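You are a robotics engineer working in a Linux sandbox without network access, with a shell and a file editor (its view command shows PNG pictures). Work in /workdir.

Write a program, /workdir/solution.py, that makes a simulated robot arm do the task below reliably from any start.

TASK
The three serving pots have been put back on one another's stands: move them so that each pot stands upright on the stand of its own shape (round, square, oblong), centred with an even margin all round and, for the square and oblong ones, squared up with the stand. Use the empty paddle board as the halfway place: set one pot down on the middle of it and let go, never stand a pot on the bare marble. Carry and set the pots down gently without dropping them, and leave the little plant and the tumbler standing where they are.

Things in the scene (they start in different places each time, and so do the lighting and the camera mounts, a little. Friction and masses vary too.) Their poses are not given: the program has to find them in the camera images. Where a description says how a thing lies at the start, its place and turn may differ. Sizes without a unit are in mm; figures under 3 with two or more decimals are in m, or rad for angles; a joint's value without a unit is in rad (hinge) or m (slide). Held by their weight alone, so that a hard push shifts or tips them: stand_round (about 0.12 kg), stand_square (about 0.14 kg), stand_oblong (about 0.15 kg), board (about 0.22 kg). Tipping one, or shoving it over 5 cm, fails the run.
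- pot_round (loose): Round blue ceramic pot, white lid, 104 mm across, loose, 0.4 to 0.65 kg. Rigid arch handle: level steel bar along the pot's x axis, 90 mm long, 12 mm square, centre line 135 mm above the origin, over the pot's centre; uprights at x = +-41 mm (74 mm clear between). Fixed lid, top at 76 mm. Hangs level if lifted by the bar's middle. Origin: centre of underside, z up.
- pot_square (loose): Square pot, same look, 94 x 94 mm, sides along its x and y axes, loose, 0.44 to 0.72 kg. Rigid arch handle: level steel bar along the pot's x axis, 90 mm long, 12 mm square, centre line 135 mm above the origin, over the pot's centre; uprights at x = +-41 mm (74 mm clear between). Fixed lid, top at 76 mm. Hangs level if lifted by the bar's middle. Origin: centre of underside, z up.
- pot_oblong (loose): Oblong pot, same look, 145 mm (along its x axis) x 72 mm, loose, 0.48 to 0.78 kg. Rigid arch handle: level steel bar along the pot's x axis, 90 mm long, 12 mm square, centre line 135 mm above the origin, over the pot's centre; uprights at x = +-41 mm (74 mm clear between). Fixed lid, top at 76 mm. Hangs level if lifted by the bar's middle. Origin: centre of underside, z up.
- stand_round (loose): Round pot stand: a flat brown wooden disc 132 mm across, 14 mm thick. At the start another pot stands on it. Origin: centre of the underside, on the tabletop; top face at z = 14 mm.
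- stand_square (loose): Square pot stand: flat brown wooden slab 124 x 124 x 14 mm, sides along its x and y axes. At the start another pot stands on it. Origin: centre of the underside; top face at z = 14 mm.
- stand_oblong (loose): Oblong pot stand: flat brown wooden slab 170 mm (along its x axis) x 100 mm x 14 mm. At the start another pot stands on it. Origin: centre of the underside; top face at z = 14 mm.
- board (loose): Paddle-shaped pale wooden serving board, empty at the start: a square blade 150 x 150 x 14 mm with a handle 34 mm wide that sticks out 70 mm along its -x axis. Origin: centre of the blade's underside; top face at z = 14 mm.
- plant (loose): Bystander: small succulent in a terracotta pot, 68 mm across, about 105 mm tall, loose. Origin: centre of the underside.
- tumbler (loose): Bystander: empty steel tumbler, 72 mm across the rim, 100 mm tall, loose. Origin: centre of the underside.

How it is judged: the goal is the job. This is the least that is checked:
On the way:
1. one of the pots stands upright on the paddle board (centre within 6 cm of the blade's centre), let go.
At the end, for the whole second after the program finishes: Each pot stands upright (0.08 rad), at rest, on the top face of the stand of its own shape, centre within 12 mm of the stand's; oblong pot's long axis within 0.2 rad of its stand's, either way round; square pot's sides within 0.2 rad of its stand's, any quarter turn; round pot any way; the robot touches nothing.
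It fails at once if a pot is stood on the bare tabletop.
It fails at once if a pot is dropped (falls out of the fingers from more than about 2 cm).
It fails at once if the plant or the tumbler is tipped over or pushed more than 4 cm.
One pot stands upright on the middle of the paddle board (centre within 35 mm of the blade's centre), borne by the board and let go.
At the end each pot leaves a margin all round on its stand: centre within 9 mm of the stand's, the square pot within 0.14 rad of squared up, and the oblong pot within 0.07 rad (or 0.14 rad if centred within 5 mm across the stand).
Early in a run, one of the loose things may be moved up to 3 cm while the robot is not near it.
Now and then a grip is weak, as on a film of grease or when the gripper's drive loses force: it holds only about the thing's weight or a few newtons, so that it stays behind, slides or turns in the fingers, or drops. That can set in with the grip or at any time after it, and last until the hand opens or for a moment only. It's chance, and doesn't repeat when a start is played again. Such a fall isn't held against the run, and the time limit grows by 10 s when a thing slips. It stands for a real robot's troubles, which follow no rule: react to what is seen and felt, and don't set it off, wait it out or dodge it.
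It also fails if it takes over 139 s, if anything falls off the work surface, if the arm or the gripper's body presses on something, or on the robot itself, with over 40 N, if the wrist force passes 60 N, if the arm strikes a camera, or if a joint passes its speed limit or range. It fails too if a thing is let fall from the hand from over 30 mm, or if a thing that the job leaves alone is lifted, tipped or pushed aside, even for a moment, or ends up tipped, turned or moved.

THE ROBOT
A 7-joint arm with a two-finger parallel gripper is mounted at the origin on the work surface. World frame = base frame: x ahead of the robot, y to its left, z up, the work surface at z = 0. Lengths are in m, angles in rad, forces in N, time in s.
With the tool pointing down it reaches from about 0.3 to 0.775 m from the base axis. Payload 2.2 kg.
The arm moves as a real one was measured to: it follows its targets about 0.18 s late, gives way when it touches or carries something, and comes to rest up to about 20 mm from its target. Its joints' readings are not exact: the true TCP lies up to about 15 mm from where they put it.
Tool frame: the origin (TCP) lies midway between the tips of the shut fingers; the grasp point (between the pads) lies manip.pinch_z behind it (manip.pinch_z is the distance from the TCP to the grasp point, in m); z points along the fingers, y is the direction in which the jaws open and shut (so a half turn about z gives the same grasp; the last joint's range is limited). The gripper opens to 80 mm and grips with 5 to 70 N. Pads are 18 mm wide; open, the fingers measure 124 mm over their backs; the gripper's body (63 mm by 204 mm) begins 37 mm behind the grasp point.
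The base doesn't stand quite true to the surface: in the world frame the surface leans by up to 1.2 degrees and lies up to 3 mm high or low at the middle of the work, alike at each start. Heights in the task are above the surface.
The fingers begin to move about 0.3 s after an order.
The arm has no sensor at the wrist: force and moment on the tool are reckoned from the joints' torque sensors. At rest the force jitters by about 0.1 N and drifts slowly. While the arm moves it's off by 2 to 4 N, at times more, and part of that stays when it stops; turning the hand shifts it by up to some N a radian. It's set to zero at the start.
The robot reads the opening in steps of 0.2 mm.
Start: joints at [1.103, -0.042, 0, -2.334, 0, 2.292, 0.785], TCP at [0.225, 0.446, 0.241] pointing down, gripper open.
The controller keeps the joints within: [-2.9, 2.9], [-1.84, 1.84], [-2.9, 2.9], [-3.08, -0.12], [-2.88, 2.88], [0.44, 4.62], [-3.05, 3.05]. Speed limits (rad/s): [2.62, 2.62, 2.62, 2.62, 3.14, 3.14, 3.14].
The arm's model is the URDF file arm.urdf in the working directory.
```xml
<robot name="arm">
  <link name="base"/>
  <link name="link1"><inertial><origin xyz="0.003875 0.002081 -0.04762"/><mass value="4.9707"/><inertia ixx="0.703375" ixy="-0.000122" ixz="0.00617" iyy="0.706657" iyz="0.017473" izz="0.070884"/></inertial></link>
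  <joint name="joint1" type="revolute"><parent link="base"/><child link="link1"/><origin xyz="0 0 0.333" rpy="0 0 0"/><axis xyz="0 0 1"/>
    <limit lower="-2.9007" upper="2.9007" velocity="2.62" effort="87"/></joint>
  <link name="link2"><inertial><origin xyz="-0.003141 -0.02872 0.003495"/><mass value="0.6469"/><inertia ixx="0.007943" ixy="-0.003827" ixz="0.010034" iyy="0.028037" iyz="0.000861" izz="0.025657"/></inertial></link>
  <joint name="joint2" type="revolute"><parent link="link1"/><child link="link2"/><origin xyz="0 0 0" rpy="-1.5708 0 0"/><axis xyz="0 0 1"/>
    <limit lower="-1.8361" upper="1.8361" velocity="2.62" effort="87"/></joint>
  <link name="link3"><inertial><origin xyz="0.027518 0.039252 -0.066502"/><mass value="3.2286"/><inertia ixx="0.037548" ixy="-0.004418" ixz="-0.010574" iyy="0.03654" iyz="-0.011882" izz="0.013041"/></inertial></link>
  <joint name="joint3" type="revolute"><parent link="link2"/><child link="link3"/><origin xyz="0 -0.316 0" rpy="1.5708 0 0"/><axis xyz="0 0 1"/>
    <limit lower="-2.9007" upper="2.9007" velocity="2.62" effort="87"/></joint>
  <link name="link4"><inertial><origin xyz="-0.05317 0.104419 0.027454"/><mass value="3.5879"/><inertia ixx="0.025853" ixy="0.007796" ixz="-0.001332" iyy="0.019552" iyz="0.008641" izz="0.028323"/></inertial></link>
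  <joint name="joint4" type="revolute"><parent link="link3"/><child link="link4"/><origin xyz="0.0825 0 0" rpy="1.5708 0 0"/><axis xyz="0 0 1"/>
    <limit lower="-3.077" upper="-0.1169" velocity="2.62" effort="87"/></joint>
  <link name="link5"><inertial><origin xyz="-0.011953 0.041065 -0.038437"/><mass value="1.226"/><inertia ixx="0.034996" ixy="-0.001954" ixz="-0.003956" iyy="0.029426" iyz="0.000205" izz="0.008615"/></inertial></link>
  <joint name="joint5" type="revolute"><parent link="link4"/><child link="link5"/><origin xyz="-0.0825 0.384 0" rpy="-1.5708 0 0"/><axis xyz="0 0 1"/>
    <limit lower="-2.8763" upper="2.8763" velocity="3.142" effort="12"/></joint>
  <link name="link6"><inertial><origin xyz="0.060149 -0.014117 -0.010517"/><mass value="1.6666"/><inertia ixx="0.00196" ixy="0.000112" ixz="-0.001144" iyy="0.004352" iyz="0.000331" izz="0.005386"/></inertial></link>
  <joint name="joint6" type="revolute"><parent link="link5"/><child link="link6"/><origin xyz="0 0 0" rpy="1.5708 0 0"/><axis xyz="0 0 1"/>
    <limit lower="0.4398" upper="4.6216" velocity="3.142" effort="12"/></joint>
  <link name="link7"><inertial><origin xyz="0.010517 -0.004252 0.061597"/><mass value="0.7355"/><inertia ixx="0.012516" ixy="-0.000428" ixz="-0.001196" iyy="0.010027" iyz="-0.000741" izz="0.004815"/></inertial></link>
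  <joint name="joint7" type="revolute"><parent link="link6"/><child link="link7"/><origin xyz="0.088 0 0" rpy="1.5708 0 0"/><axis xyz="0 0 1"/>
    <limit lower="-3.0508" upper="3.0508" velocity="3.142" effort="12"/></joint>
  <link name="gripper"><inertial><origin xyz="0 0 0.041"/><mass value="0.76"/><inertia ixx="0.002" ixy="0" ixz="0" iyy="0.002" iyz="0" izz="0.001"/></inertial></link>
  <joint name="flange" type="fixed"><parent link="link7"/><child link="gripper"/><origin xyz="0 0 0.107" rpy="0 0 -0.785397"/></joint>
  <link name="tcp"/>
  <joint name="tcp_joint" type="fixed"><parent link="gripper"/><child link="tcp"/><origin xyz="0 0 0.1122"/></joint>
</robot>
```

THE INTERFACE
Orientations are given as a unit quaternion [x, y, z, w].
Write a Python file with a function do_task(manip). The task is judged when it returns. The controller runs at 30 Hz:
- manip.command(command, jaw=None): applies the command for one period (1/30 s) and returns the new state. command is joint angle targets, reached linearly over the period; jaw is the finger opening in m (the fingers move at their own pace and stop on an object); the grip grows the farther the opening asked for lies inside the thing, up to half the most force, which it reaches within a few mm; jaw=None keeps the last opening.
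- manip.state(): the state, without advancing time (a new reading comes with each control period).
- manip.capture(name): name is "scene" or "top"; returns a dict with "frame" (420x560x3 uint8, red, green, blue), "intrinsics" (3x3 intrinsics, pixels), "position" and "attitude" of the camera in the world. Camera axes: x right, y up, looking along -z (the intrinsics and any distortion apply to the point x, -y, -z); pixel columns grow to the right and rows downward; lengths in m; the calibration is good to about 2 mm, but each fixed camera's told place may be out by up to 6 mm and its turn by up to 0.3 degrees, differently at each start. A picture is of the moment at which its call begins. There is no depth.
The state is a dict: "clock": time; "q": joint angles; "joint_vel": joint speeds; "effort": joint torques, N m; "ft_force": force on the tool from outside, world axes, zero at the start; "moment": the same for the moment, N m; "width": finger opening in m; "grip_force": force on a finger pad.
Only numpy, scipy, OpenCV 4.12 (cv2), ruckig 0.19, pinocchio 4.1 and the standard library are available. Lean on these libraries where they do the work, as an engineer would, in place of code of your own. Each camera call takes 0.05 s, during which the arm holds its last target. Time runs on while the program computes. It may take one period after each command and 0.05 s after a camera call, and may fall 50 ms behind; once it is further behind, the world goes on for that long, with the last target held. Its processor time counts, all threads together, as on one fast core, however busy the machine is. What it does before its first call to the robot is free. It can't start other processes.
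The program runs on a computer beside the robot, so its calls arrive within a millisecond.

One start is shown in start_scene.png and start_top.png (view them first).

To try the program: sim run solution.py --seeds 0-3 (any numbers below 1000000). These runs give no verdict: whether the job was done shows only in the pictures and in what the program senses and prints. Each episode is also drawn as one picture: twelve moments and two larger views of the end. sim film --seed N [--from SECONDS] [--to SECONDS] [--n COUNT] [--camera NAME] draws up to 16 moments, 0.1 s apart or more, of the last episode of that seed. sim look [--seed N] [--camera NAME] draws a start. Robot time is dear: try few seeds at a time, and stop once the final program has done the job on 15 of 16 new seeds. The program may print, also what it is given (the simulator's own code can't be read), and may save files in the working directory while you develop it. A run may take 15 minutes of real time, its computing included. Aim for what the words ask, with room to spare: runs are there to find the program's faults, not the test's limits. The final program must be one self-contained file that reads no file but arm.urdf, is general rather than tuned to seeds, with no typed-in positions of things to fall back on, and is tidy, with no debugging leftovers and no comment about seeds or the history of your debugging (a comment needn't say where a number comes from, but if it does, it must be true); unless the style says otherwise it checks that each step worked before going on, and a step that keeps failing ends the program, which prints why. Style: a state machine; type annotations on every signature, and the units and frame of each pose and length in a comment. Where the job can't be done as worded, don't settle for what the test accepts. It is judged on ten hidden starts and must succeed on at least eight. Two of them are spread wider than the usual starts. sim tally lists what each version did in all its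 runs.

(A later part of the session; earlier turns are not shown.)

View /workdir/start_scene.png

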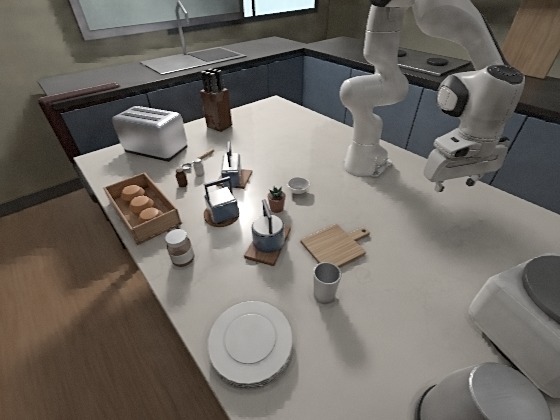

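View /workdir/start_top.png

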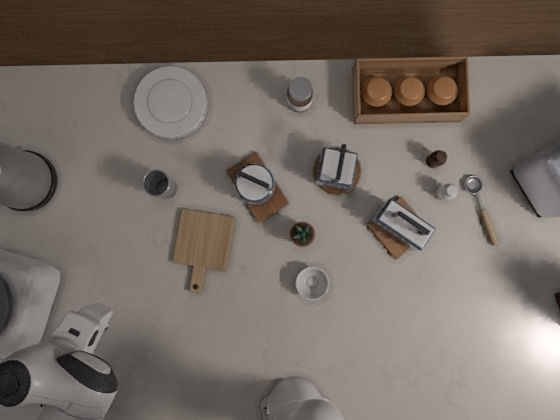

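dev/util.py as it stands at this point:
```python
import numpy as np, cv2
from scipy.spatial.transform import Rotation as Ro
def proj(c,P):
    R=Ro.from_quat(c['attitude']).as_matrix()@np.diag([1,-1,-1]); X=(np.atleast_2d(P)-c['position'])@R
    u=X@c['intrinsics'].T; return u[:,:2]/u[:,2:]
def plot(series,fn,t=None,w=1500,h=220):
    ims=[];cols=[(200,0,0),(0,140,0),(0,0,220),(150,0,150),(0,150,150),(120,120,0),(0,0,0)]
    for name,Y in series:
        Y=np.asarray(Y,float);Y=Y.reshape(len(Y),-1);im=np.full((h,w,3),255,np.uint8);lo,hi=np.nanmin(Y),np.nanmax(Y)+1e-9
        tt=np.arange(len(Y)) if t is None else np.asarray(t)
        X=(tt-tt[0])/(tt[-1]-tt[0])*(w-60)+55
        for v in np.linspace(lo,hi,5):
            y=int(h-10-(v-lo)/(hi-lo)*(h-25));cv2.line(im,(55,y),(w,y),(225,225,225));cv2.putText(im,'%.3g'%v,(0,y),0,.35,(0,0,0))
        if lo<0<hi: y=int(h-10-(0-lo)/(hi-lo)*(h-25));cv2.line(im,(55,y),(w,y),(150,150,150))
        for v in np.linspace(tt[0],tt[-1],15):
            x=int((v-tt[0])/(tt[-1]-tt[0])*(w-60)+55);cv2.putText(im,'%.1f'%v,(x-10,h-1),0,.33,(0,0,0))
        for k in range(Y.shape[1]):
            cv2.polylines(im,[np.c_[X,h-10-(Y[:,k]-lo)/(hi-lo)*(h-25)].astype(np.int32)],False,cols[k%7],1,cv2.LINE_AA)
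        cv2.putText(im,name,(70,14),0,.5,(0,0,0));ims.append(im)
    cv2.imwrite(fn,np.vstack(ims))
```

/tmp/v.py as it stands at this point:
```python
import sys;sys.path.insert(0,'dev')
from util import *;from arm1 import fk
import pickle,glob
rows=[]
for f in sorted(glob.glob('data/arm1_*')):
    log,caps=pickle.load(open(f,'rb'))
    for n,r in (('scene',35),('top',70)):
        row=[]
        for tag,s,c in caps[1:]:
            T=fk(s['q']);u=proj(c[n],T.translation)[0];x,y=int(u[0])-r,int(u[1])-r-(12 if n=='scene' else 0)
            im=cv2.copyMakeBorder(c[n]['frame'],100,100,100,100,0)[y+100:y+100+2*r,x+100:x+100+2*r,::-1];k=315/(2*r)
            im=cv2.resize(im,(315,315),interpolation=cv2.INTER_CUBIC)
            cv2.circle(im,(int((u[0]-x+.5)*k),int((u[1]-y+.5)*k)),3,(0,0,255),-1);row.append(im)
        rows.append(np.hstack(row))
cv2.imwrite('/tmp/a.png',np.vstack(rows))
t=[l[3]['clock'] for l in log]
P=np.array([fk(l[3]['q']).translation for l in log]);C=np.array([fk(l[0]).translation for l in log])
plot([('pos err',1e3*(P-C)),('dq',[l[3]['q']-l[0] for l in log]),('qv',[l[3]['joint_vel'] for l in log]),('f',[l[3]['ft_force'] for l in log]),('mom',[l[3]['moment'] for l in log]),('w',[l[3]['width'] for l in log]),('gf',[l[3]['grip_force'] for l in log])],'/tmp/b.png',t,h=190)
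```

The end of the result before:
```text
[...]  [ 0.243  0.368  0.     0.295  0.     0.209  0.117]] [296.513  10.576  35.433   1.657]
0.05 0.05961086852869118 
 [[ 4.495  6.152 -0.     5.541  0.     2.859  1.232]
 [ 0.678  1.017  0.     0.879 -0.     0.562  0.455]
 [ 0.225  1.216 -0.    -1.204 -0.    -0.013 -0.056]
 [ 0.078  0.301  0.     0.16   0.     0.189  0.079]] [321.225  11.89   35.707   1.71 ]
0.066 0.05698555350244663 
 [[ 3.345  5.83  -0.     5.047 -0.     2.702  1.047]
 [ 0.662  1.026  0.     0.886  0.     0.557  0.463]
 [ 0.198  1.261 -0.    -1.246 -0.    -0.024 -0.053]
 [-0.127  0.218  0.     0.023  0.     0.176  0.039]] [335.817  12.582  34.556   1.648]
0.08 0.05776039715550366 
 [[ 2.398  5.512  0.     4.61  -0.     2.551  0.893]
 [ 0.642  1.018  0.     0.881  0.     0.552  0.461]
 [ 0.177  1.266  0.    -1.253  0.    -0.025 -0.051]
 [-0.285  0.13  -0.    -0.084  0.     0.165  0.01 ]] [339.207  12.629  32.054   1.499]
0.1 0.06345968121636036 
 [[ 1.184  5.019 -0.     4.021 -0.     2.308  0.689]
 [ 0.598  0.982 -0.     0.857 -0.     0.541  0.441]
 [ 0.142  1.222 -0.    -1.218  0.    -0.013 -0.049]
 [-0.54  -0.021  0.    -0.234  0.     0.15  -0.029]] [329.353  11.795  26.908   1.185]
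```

```bash
cd /workdir; cat > /tmp/v.py <<'E'
import sys;sys.path.insert(0,'dev')
from util import *
import pickle,glob
fs=sorted(glob.glob('data/grab_*'))
d,d2=pickle.load(open(fs[0],'rb'))
print(np.std(d['top']['frame'].astype(float)-d2['top']['frame'],axis=(0,1))/2**.5,np.std(d['scene']['frame'].astype(float)-d2['scene']['frame'],axis=(0,1))/2**.5)
rows=[]
for n,sl in (('top',np.s_[115:235,160:370]),('scene',np.s_[150:270,165:375])):
    f=d[n]['frame'][sl].astype(float)
    a=f[...,::-1];b=np.dstack([128+3*(f[...,0]-f[...,2])]*3)
    rows.append(np.hstack([cv2.resize(np.clip(x,0,255).astype(np.uint8),None,fx=4.5,fy=4.5,interpolation=cv2.INTER_NEAREST) for x in (a*1.3,b)]))
log,caps=pickle.load(open(sorted(glob.glob('data/arm1_*'))[0],'rb'))
cv2.imwrite('/tmp/a.png',np.vstack(rows))
cv2.imwrite('/tmp/b.png',np.vstack([np.hstack([caps[i][2][n]['frame'][...,::-1] for i in (2,4,6)]) for n in ('scene','top')]))
E
python3 /tmp/v.py
```

View /tmp/a.png

View /tmp/b.png

```text
[1.64290958 1.65100909 1.65163985] [1.78274376 1.79529123 1.79442985]
```

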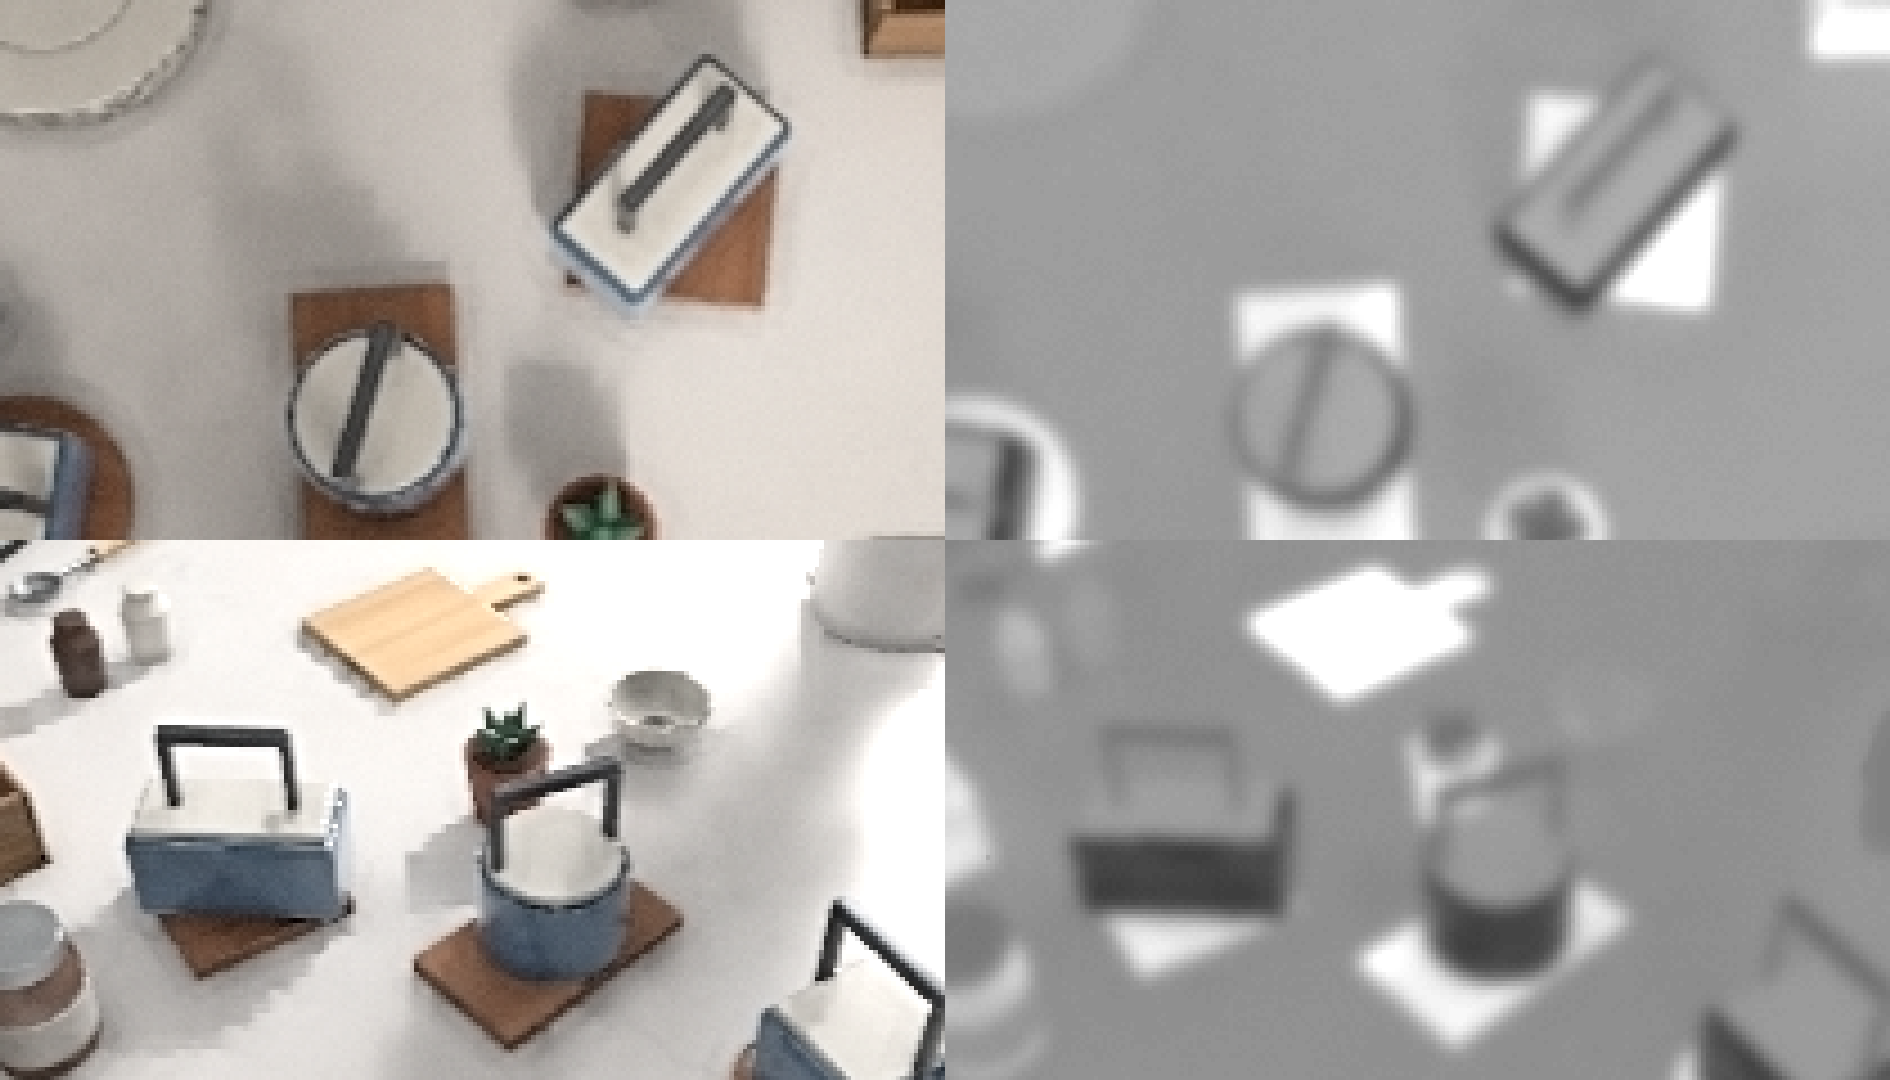

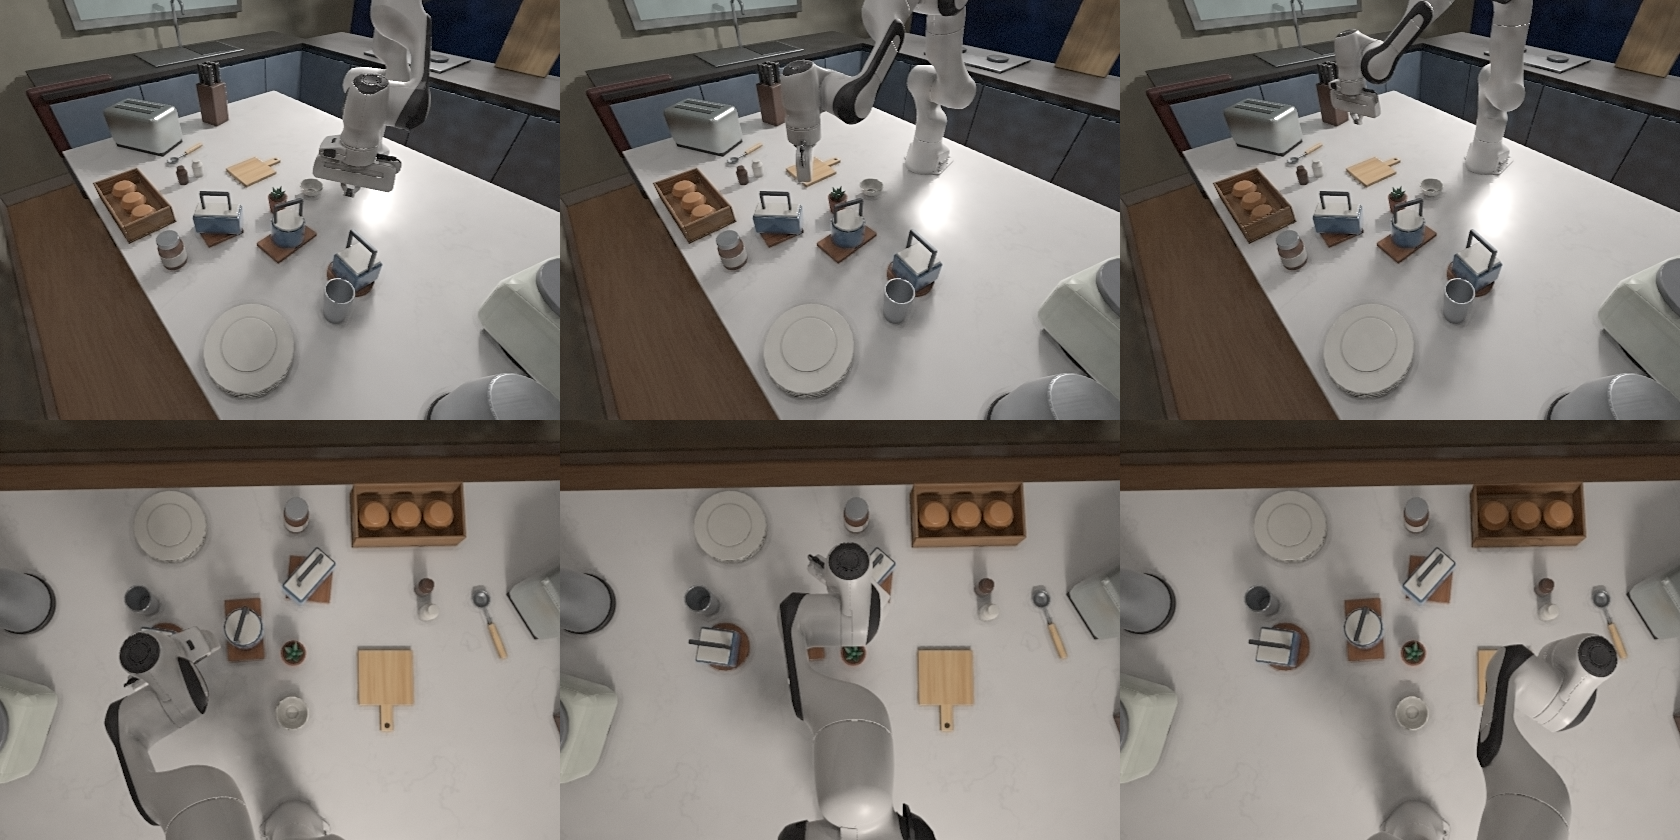

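```bash
cd /workdir; cat > dev/vis.py <<'E'
from __future__ import annotations
import itertools
from dataclasses import dataclass, field
from typing import Any, Callable, Iterable
import cv2
import numpy as np
from scipy.optimize import least_squares, linear_sum_assignment
cv2.setNumThreads(1)
Array = np.ndarray
SHAPES = ("round", "square", "oblong")
SLAB = 0.014
LID_Z = 0.076
BAR_Z = 0.135
LID_INSET=0.004
BODY_Z=0.070

def rigid(xyz=(0,0,0), rotvec=(0,0,0)):
    pose=np.eye(4); pose[:3,:3]=cv2.Rodrigues(np.array(rotvec,float))[0]; pose[:3,3]=xyz; return pose
def flat(x,y,z,yaw): return rigid((x,y,z),(0,0,yaw))
def apply(pose,p): return p@pose[:3,:3].T+pose[:3,3]
def yaw_of(pose): return float(np.arctan2(pose[1,0],pose[0,0]))
def rectangle(lx,ly,x=0.0): return np.array([[1,1],[-1,1],[-1,-1],[1,-1]])*[lx/2,ly/2]+[x,0]
def disc(d):
    a=np.linspace(0,2*np.pi,32,endpoint=False); return np.c_[np.cos(a),np.sin(a)]*d/2

@dataclass
class Prism:
    outline: Array
    bottom: float
    top: float
    look: str
    def __post_init__(self):
        self.sides=np.roll(self.outline,-1,0)-self.outline
        self.lengths=np.linalg.norm(self.sides,axis=1)
        n=np.c_[self.sides[:,1],-self.sides[:,0]]/self.lengths[:,None]
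        self.normals=np.r_[np.c_[n,np.zeros(len(n))],[[0,0,1],[0,0,-1]]]
        self.offsets=np.r_[np.sum(n*self.outline,1),self.top,-self.bottom]
    def corners(self):
        n=len(self.outline); return np.c_[np.tile(self.outline,(2,1)),np.repeat([self.bottom,self.top],n)]
    def hides(self,points,eye,margin):
        a=points@self.normals.T-self.offsets-margin; b=self.normals@eye-self.offsets-margin
        with np.errstate(divide='ignore',invalid='ignore'): t=a/(a-b)
        enter=np.where((a>0)&(b<=0),t,0).max(1); leave=np.where((a<=0)&(b>0),t,1).min(1)
        return (enter<leave)&~((a>0)&(b>0)).any(1)
    def contour(self,eye,step=0.005):
        facing=self.normals@eye>self.offsets; n=len(self.outline); out=[]
        for i in range(n):
            k=max(1,round(self.lengths[i]/step)); u=(np.arange(k)+.5)/k
            xy=self.outline[i]+u[:,None]*self.sides[i]
            z=self.bottom if facing[i] else self.top
            out.append(np.c_[xy,np.full(k,z),np.tile(np.r_[self.sides[i]/self.lengths[i],0],(k,1))])
            if facing[i]!=facing[i-1] and self.top-self.bottom>3*step:
                z=np.arange(self.bottom+step,self.top-step/2,step)
                out.append(np.c_[np.tile(self.outline[i],(len(z),1)),z,np.tile([0,0,-1 if facing[i] else 1],(len(z),1))])
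        out=np.vstack(out); return out[:,:3],out[:,3:]

def pot_model(body,lid):
    return [Prism(body,0,BODY_Z,'blue'),Prism(lid,LID_Z-.003,LID_Z,'white'),Prism(rectangle(.09,.012),BAR_Z-.006,BAR_Z+.006,'dark'),
            *(Prism(rectangle(.008,.012,x),LID_Z,BAR_Z-.006,'dark') for x in(-.041,.041))]
def models(i=LID_INSET):
  return {'pot_round':pot_model(disc(.104),disc(.104-2*i)),'pot_square':pot_model(rectangle(.094,.094),rectangle(.094-2*i,.094-2*i)),
 'pot_oblong':pot_model(rectangle(.145,.072),rectangle(.145-2*i,.072-2*i)),
 'stand_round':[Prism(disc(.132),0,SLAB,'wood')],'stand_square':[Prism(rectangle(.124,.124),0,SLAB,'wood')],'stand_oblong':[Prism(rectangle(.17,.1),0,SLAB,'wood')],
 'board':[Prism(rectangle(.15,.15),0,SLAB,'wood'),Prism(rectangle(.07,.034,-.11),0,SLAB,'wood')]}
MODELS=models()
POTS=['pot_'+s for s in SHAPES]; STANDS=['stand_'+s for s in SHAPES]

class View:
    def __init__(self,shot,pose=None):
        from scipy.spatial.transform import Rotation
        self.K=shot['intrinsics']
        self.told=rigid(shot['position'],Rotation.from_quat(shot['attitude']).as_rotvec())@np.diag([1,-1,-1,1.])
        self.pose=self.told if pose is None else pose
        rgb=shot['frame'].astype(np.float32); self.frame=shot['frame']
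        luma=cv2.cvtColor(rgb,cv2.COLOR_RGB2GRAY); soft=cv2.GaussianBlur(luma,(0,0),1.5)+10
        warm=(rgb[...,0]-rgb[...,2])
        patch=self.project(np.array([[x,y,0] for x in np.linspace(.2,.75,20) for y in np.linspace(-.5,.5,30)])).astype(int)
        patch=np.clip(patch,0,[luma.shape[1]-1,luma.shape[0]-1]); at=(patch[:,1],patch[:,0])
        level=np.median(soft[at]); tint=np.median(warm[at]/soft[at])
        warm=(warm-tint*soft)/np.sqrt(soft*level)
        light=np.sqrt(cv2.GaussianBlur(luma,(0,0),.6)/level)
        self.maps={'wood':warm*3,'blue':-warm*3,'white':light*1.5,'dark':-light*1.5}
    def project(self,points,pose=None):
        pose=self.pose if pose is None else pose
        p=(points-pose[:3,3])@pose[:3,:3]@self.K.T; return p[:,:2]/p[:,2:]
    def sample(self,look,uv):
        uv=uv.astype(np.float32); return cv2.remap(self.maps[look],uv[...,0],uv[...,1],cv2.INTER_CUBIC,borderMode=cv2.BORDER_REPLICATE)
    def plan(self,image,z):
        inv=np.linalg.inv(self.pose)[:3]
        H=self.K@inv@np.array([[0,CELL,AREA[0]],[CELL,0,AREA[1]],[0,0,z],[0,0,1]])
        return cv2.warpPerspective(image,H,GRID[::-1],flags=cv2.INTER_LINEAR|cv2.WARP_INVERSE_MAP,borderMode=cv2.BORDER_REPLICATE)
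    def silhouette(self,poses):
        mask=np.zeros(self.frame.shape[:2],np.float32)
        for name,pose in poses.items():
            for part in MODELS[name]:
                cv2.fillConvexPoly(mask,cv2.convexHull(np.round(self.project(apply(pose,part.corners()))).astype(np.int32)),1.0)
        return mask
CELL=0.003; AREA=(0.12,-0.66); GRID=(256,440)
XY=np.stack(np.meshgrid(AREA[0]+CELL*np.arange(GRID[0]),AREA[1]+CELL*np.arange(GRID[1]),indexing='ij'),-1)

def outside(parts,yaw,half):
    a=CELL*np.arange(-half,half+1); p=np.stack(np.meshgrid(a,a,indexing='ij'),-1)@flat(0,0,0,yaw)[:2,:2]
    return np.min([(p@q.normals[:-2,:2].T-q.offsets[:-2]).max(-1) for q in parts],0)
def band(d,lo,hi): return (np.clip((d-lo)/CELL+.5,0,1)*np.clip((hi-d)/CELL+.5,0,1)).astype(np.float32)
def contrast(d,inner,outer):
    a,b=band(d,*inner),band(d,*outer); return a/a.sum()-b/b.sum()
def correlate(im,k): return cv2.filter2D(im,-1,k,borderType=cv2.BORDER_REPLICATE)
def peak(score):
    i=np.unravel_index(np.argmax(score),score.shape); return float(score[i]),i

POT_YAWS=np.radians(np.arange(0,180,5))
POT_K={n:[(contrast(outside(MODELS[n][1:2],y,32),(-.012,-.001),(.0005,.005)),contrast(outside(MODELS[n][2:3],y,32),(-1,-.001),(.002,.008))) for y in POT_YAWS] for n in POTS}
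def find_pots(view):
    lid=view.plan(view.maps['white']+view.maps['wood']*.5,SLAB+LID_Z); bar=view.plan(view.maps['dark'],SLAB+BAR_Z)
    bars=[correlate(bar,k) for _,k in POT_K[POTS[0]]]
    scores={n:np.array([np.sqrt(np.maximum(correlate(lid,k),0)*np.maximum(b,0)) for (k,_),b in zip(POT_K[n],bars)]) for n in POTS}
    best={n:s.max(0) for n,s in scores.items()}; free=np.ones(GRID,bool); found={}; info={}
    while best:
        n=max(best,key=lambda n:(best[n]*free).max()); s,i=peak(best.pop(n)*free)
        found[n]=flat(*XY[i],SLAB,POT_YAWS[scores[n][:,i[0],i[1]].argmax()]); info[n]=s
        free&=np.linalg.norm(XY-XY[i],axis=-1)>.07
    return found,info
SLAB_YAWS={'stand_round':[0.],'stand_square':np.radians(np.arange(0,90,5)),'stand_oblong':np.radians(np.arange(0,180,5)),'board':np.radians(np.arange(0,360,7.5))}
def slab_kernel(n,y):
    d=outside(MODELS[n],y,54 if n=='board' else 40); k=band(d,-1,0)-band(d,0,.012); return k/band(d,-1,0).sum()
SLAB_K={n:[slab_kernel(n,y) for y in ys] for n,ys in SLAB_YAWS.items()}
def wood_plan(view,pots):
    wood=np.clip((view.maps['wood']-.35)*5,-1,1)
    return view.plan(wood*(1-cv2.dilate(view.silhouette(pots),np.ones((3,3)))),SLAB)
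def find_slab(wood,name,near,radius):
    allowed=np.linalg.norm(XY-near,axis=-1)<radius
    r,c=np.nonzero(allowed); h=len(SLAB_K[name][0])//2
    win=np.s_[max(r.min()-h,0):r.max()+h+1,max(c.min()-h,0):c.max()+h+1]
    s,i=peak(np.where(allowed[win],[correlate(wood[win],k) for k in SLAB_K[name]],-1))
    return s*float(np.maximum(SLAB_K[name][0],0).max())**-1*CELL**2,flat(*XY[win][i[1:]],0,SLAB_YAWS[name][i[0]])

@dataclass
class Edges:
    points: Array
    normals: Array
    pixels: Array
    looks: Array
    expected: int
    def misfit(self,view,pose,camera=None):
        return np.sum((view.project(apply(pose,self.points),camera)-self.pixels)*self.normals,1)

def visible_edges(view,name,poses):
    pose=poses[name]; eye=view.pose[:3,3]; P,T,L=[],[],[]
    for part in MODELS[name]:
        p,t=part.contour(apply(np.linalg.inv(pose),eye)); keep=np.ones(len(p),bool)
        for other,where in poses.items():
            if np.linalg.norm(where[:3,3]-pose[:3,3])>.4 or (name in POTS and other not in POTS): continue
            into=np.linalg.inv(where); local=apply(into@pose,p); e=apply(into,eye)
            for blocker in MODELS[other]:
                if blocker is part or (other==name and blocker.top<part.top-1e-6 and blocker.look!=part.look): continue
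                keep&=~blocker.hides(local,e,.004 if other!=name or blocker.look=='dark' else 0.0005)
        if part.look=='blue': keep&=p[:,2]<BODY_Z-.008
        P.append(p[keep]);T.append(t[keep]);L+=[part.look]*int(keep.sum())
    P,T=np.vstack(P),np.vstack(T); uv=view.project(apply(pose,P)); d=view.project(apply(pose,P+1e-3*T))-uv
    n=np.c_[-d[:,1],d[:,0]]/np.linalg.norm(d,axis=1)[:,None]
    return Edges(P,n,uv,np.array(L),len(P))
def match(view,e,reach):
    step=.25; s=np.arange(-reach-.75,reach+.76,step); prof=np.zeros((len(e.points),len(s)),np.float32)
    for look in set(e.looks):
        m=e.looks==look; prof[m]=view.sample(look,e.pixels[m,None]+s[:,None]*e.normals[m,None])
    fall=prof[:,:-4]-prof[:,4:]; s=s[2:-2]
    k=np.argmax(fall[:,1:-1],1)+1; r=np.arange(len(k)); a,b,c=fall[r,k-1],fall[r,k],fall[r,k+1]
    ok=(b>.05)&(b>=a)&(b>=c); off=s[k]+step*.5*(a-c)/np.minimum(a-2*b+c,-1e-6)
    return Edges(e.points[ok],e.normals[ok],(e.pixels+off[:,None]*e.normals)[ok],e.looks[ok],e.expected)
def soften(r,scale=.5): return r/(1+(r/scale)**2)**.25
def nudge(pose,x):
    x=np.r_[x,np.zeros(6-len(x))]; return pose@rigid(x[[0,1,3]],x[[4,5,2]])
def refine(views,name,poses,dof=3,reaches=(3,2,1.25)):
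    for reach in reaches:
        E=[match(v,visible_edges(v,name,poses),reach) for v in views]; p0=poses[name]
        f=lambda x:np.concatenate([soften(e.misfit(v,nudge(p0,x))) for v,e in zip(views,E)]+[x/np.array([.02,.02,.3,.02,.1,.1])[:dof]])
        poses[name]=nudge(p0,least_squares(f,np.zeros(dof),method='lm',xtol=1e-3,ftol=1e-3).x)
    return [np.sum(np.abs(e.misfit(v,poses[name]))<.8)/max(e.expected,1) for v,e in zip(views,E)]
def first_guess(top):
    poses,info=find_pots(top); wood=wood_plan(top,poses)
    tab=[[find_slab(wood,s,poses[p][:2,3],.045) for p in POTS] for s in STANDS]
    S=np.array([[t[0] for t in r] for r in tab]);info['S']=np.round(S*1e4)
    for i,j in zip(*linear_sum_assignment(S,maximize=True)): poses[STANDS[i]]=tab[i][j][1]
    info['b'],poses['board']=find_slab(wood,'board',np.zeros(2),.8)
    return poses,info
def adjust(views,poses,reaches=(6,3,1.5)):
    names=list(poses); x=np.zeros(15); sig=np.r_[[.003]*3,[.0025]*3,[.003]*3,[.0025]*3,.003,.012,.012]
    def cams(x):
        table=rigid((.5,0,x[12]),(x[13],x[14],0))@rigid((-.5,0,0))
        return [np.linalg.inv(table)@v.told@rigid(x[6*i:6*i+3],x[6*i+3:6*i+6]) for i,v in enumerate(views)]
    for reach in reaches:
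        E={n:[match(v,visible_edges(v,n,poses),reach if i else 1.5) for i,v in enumerate(views)] for n in names}
        def f(y):
            C=cams(y); out=[y[:15]/sig,y[15:]/.1]
            for k,n in enumerate(names):
                p=nudge(poses[n],y[15+3*k:18+3*k]); out+=[soften(e.misfit(v,p,c),reach/3) for v,e,c in zip(views,E[n],C)]
            return np.concatenate(out)
        y=least_squares(f,np.r_[x,np.zeros(3*len(names))],method='lm',xtol=1e-3,ftol=1e-3).x; x=y[:15]
        for k,n in enumerate(names): poses[n]=nudge(poses[n],y[15+3*k:18+3*k])
        for v,c in zip(views,cams(x)): v.pose=c
    return x,E
def draw(view,poses,k=5,box=None):
    im=cv2.resize(view.frame[...,::-1],None,fx=k,fy=k,interpolation=cv2.INTER_CUBIC); allp=[]
    for n in poses:
        e=visible_edges(view,n,poses); allp.append(e.pixels)
        for p,nn in zip(e.pixels,e.normals): cv2.circle(im,tuple(np.round((p+.5)*k-.5).astype(int)),1,(0,255,0),-1)
    a=np.vstack(allp); lo=np.maximum((a.min(0)-8)*k,0).astype(int); hi=((a.max(0)+8)*k).astype(int)
    return im[lo[1]:hi[1],lo[0]:hi[0]]
E
cat > /tmp/t.py <<'E'
import os;os.environ['OMP_NUM_THREADS']='1';os.environ['OPENBLAS_NUM_THREADS']='1'
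import sys;sys.path.insert(0,'dev')
from vis import *
import pickle,glob,time
np.set_printoptions(precision=2,suppress=True,linewidth=180)
res={}
out=[]
for k,f in enumerate(sorted(glob.glob('data/grab_*'))):
    d,d2=pickle.load(open(f,'rb'));t0=time.time()
    views=[View(d['top']),View(d['scene'])]
    poses,info=first_guess(views[0]);t1=time.time()
    q=[refine(views[:1],n,poses)[0] for n in poses];t2=time.time()
    x,E=adjust(views,poses);t3=time.time()
    q2=[refine(views,n,poses) for n in poses]
    print(k,'t',np.diff([t0,t1,t2,t3]),np.array([info[n] for n in POTS]),info['S'].ravel(),round(info['b']*1e4),'\n  q',np.array(q),np.array(q2).T.ravel(),'\n  x',x*1e3)
    for n in poses:
        for i,v in enumerate(views):
            e=match(v,visible_edges(v,n,poses),2);r=e.misfit(v,poses[n])
            for l in set(e.looks): res.setdefault((i,l,n),[]).extend(r[e.looks==l])
    out.append((views,poses))
    if k==0:
        cv2.imwrite('/tmp/a.png',draw(views[0],poses,6));cv2.imwrite('/tmp/b.png',draw(views[1],poses,8))
for k in sorted(res): print(k,len(res[k]),np.round([np.median(res[k]),np.std(res[k])],2))
pickle.dump(out,open('/tmp/fits.pkl','wb'))
E
python3 /tmp/t.py
```

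View /tmp/a.png

View /tmp/b.png

```text
0 t [0.95 0.06 0.24] [0.24 0.35 0.34] [50. 53. 35. 66. 50. 64. 99. 42. 53.] 300 
  q [0.7  0.47 0.63 0.91 0.7  0.86 0.9 ] [0.73 0.62 0.69 0.94 0.77 0.9  0.92 0.51 0.58 0.65 0.42 0.74 0.72 0.88] 
  x [ 6.24  2.32 -6.14  0.57  3.57 -0.36  1.73  2.77 -6.38  1.58  1.88 -0.07 -8.04 17.24 -3.57]
1 t [0.92 0.06 0.25] [0.3  0.3  0.19] [55. 49. 53. 70. 49. 59. 91. 30. 81.] 297 
  q [0.6  0.58 0.22 0.89 0.48 0.55 0.91] [0.75 0.64 0.24 0.87 0.48 0.54 0.86 0.7  0.76 0.01 0.93 0.59 0.08 0.82] 
  x [ 2.19  4.75 -3.76 -2.69  2.82 -0.25 -2.64  3.96 -2.93 -2.44 -1.26 -0.59 -2.35 19.91  4.08]
2 t [0.94 0.07 0.27] [0.27 0.3  0.38] [ 55.  52.  37.  69.  53.  65. 101.  20.  54.] 274 
  q [0.55 0.57 0.66 0.83 0.69 0.87 0.84] [0.59 0.64 0.68 0.83 0.8  0.87 0.82 0.53 0.71 0.69 0.9  0.91 0.73 0.76] 
  x [ 1.47  4.66 -2.92 -3.26  0.76 -0.6  -2.88  0.65 -4.97  0.98 -1.67  0.46 -5.36 16.32 -6.48]
3 t [0.95 0.06 0.25] [0.2  0.29 0.28] [46. 53. 44. 58. 51. 77. 69. 42. 59.] 288 
  q [0.64 0.63 0.29 0.98 0.75 0.47 0.91] [0.7  0.55 0.29 0.94 0.82 0.43 0.89 0.69 0.54 0.1  0.84 0.75 0.31 0.81] 
  x [ 3.42  1.4  -4.88 -1.88  0.36  0.15  0.9   3.52 -2.14 -1.62 -1.08  2.09 -3.38 -0.14 16.56]
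4 t [0.95 0.06 0.24] [0.29 0.36 0.4 ] [ 53.  44.  34.  70.  47.  65. 107.  30.  51.] 279 
  q [0.54 0.59 0.63 0.8  0.76 0.77 0.91] [0.65 0.62 0.59 0.91 0.86 0.94 0.85 0.65 0.48 0.4  0.82 0.77 0.65 0.92] 
  x [ 1.32  3.45 -5.75 -1.96  2.19 -0.82 -1.93  1.06 -3.7  -0.42  0.07 -0.38 -7.2  10.1  -7.35]
5 t [0.96 0.05 0.23] [0.35 0.38 0.37] [49. 44. 32. 68. 48. 62. 94. 26. 48.] 300 
  q [0.66 0.51 0.59 0.88 0.71 0.81 0.89] [0.68 0.63 0.7  0.75 0.79 0.82 0.73 0.56 0.78 0.73 0.81 0.81 0.87 0.87] 
  x [ 3.64  2.9  -6.6  -1.24  1.8  -3.72 -0.65  3.59 -3.32 -0.95  2.53  2.5  -5.89  9.26 -1.84]
6 t [0.94 0.06 0.23] [0.35 0.37 0.36] [ 52.  43.  42.  65.  44.  73. 102.  25.  52.] 298 
  q [0.57 0.58 0.63 0.8  0.76 0.71 0.98] [0.63 0.64 0.64 0.73 0.79 0.78 0.96 0.65 0.53 0.74 0.83 0.63 0.83 0.75] 
  x [ 3.55  4.03 -6.82 -2.23 -0.69 -0.3  -1.1   3.96 -4.25  1.14 -1.36  1.65 -6.14  8.63 -6.12]
7 t [0.94 0.07 0.26] [0.23 0.27 0.34] [ 52.  43.  38.  69.  47.  59. 105.  26.  53.] 291 
  q [0.51 0.4  0.62 0.83 0.94 0.85 0.84] [0.58 0.44 0.66 0.8  0.96 0.9  0.74 0.65 0.68 0.76 0.84 0.89 0.72 0.91] 
  x [ 3.56  0.48 -4.79 -1.01  1.87  1.15  1.75  0.95 -3.48  0.27 -0.28  0.03 -6.37  6.02 -9.49]
8 t [0.93 0.06 0.25] [0.31 0.31 0.43] [ 52.  54.  37.  66.  53.  65. 100.  35.  57.] 284 
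  q [0.52 0.58 0.59 0.8  0.77 0.72 0.86] [0.59 0.59 0.68 0.84 0.73 0.88 0.75 0.7  0.67 0.5  0.73 0.7  0.74 0.86] 
  x [ 2.83  2.95 -5.98 -1.7   2.92 -0.88 -0.63  0.88 -4.66 -0.21  0.77 -0.21 -8.05  8.77 -7.76]
9 t [0.93 0.05 0.24] [0.26 0.36 0.35] [ 50.  55.  44.  64.  56.  76. 101.  43.  69.] 290 
  q [0.68 0.72 0.65 0.85 0.89 0.78 0.92] [0.76 0.84 0.66 0.89 0.9  0.88 0.86 0.46 0.42 0.6  0.93 0.78 0.81 0.89] 
  x [ 3.76  5.67 -5.92 -4.16  1.02 -1.84 -2.74  3.45 -5.78  0.15 -1.18  2.17 -6.48 19.36 -3.49]
10 t [0.93 0.06 0.24] [0.3  0.32 0.36] [60. 47. 37. 74. 49. 59. 89. 26. 53.] 292 
  q [0.59 0.46 0.57 0.93 0.83 0.89 0.97] [0.68 0.43 0.62 0.93 0.79 0.89 0.89 0.61 0.43 0.66 0.81 0.85 0.75 0.9 ] 
  x [ 5.9   2.37 -5.07 -0.42  1.24 -0.6   1.48  3.43 -5.54  1.64  0.83  1.53 -5.79  8.96  0.67]
11 t [0.93 0.06 0.25] [0.29 0.33 0.28] [ 54.  57.  37.  68.  58.  55. 107.  47.  55.] 297 
  q [0.63 0.49 0.69 0.83 0.89 0.71 0.86] [0.74 0.53 0.77 0.88 1.   0.86 0.82 0.59 0.52 0.63 0.78 0.92 0.74 0.84] 
  x [ 4.52  4.43 -5.15 -2.32  3.44 -2.15 -1.03  1.34 -7.37  0.21  1.56  0.73 -8.63  7.03 -5.94]
12 t [0.95 0.07 0.3 ] [0.24 0.24 0.36] [ 59.  50.  40.  76.  50.  67. 101.  26.  54.] 289 
  q [0.66 0.49 0.51 0.84 0.81 0.93 0.96] [0.61 0.65 0.6  0.74 0.86 0.89 0.92 0.58 0.65 0.56 0.85 0.7  0.76 0.74] 
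  x [  1.97   3.76  -5.4   -2.49   1.02  -3.68  -1.81   1.41  -4.09   0.33   1.61   2.34  -6.95   9.39 -10.36]
13 t [0.97 0.07 0.27] [0.2  0.3  0.34] [ 54.  47.  38.  70.  48.  64. 101.  31.  50.] 291 
  q [0.57 0.68 0.57 0.82 0.85 0.78 0.9 ] [0.73 0.78 0.55 0.74 0.87 0.82 0.85 0.57 0.68 0.54 0.8  0.95 0.83 0.87] 
  x [ 5.61  5.99 -4.87 -3.43  1.35 -1.   -1.05  4.59 -7.04  0.59 -0.71  1.59 -5.54 11.26 -5.63]
(0, np.str_('blue'), 'pot_oblong') 769 [0.41 0.75]
(0, np.str_('blue'), 'pot_round') 716 [-0.26  0.79]
(0, np.str_('blue'), 'pot_square') 724 [0.33 0.77]
(0, np.str_('dark'), 'pot_oblong') 673 [0.46 0.61]
(0, np.str_('dark'), 'pot_round') 689 [0.46 0.74]
(0, np.str_('dark'), 'pot_square') 635 [0.41 0.6 ]
(0, np.str_('white'), 'pot_oblong') 1016 [0.57 0.58]
(0, np.str_('white'), 'pot_round') 664 [0.53 0.51]
(0, np.str_('white'), 'pot_square') 780 [0.58 0.6 ]
(0, np.str_('wood'), 'board') 2060 [-0.31  0.48]
(0, np.str_('wood'), 'stand_oblong') 1061 [0.08 0.53]
(0, np.str_('wood'), 'stand_round') 780 [-0.07  0.55]
(0, np.str_('wood'), 'stand_square') 763 [0.14 0.59]
(1, np.str_('blue'), 'pot_oblong') 747 [0.54 0.76]
(1, np.str_('blue'), 'pot_round') 655 [0.41 0.69]
(1, np.str_('blue'), 'pot_square') 653 [0.53 0.68]
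(1, np.str_('dark'), 'pot_oblong') 837 [0.48 0.61]
(1, np.str_('dark'), 'pot_round') 852 [0.51 0.59]
(1, np.str_('dark'), 'pot_square') 784 [0.62 0.62]
(1, np.str_('white'), 'pot_oblong') 638 [0.26 0.57]
(1, np.str_('white'), 'pot_round') 382 [0.29 0.51]
(1, np.str_('white'), 'pot_square') 470 [0.21 0.55]
(1, np.str_('wood'), 'board') 1857 [0.19 0.51]
(1, np.str_('wood'), 'stand_oblong') 864 [0.25 0.65]
(1, np.str_('wood'), 'stand_round') 674 [0.03 0.58]
(1, np.str_('wood'), 'stand_square') 531 [-0.02  0.6 ]
```

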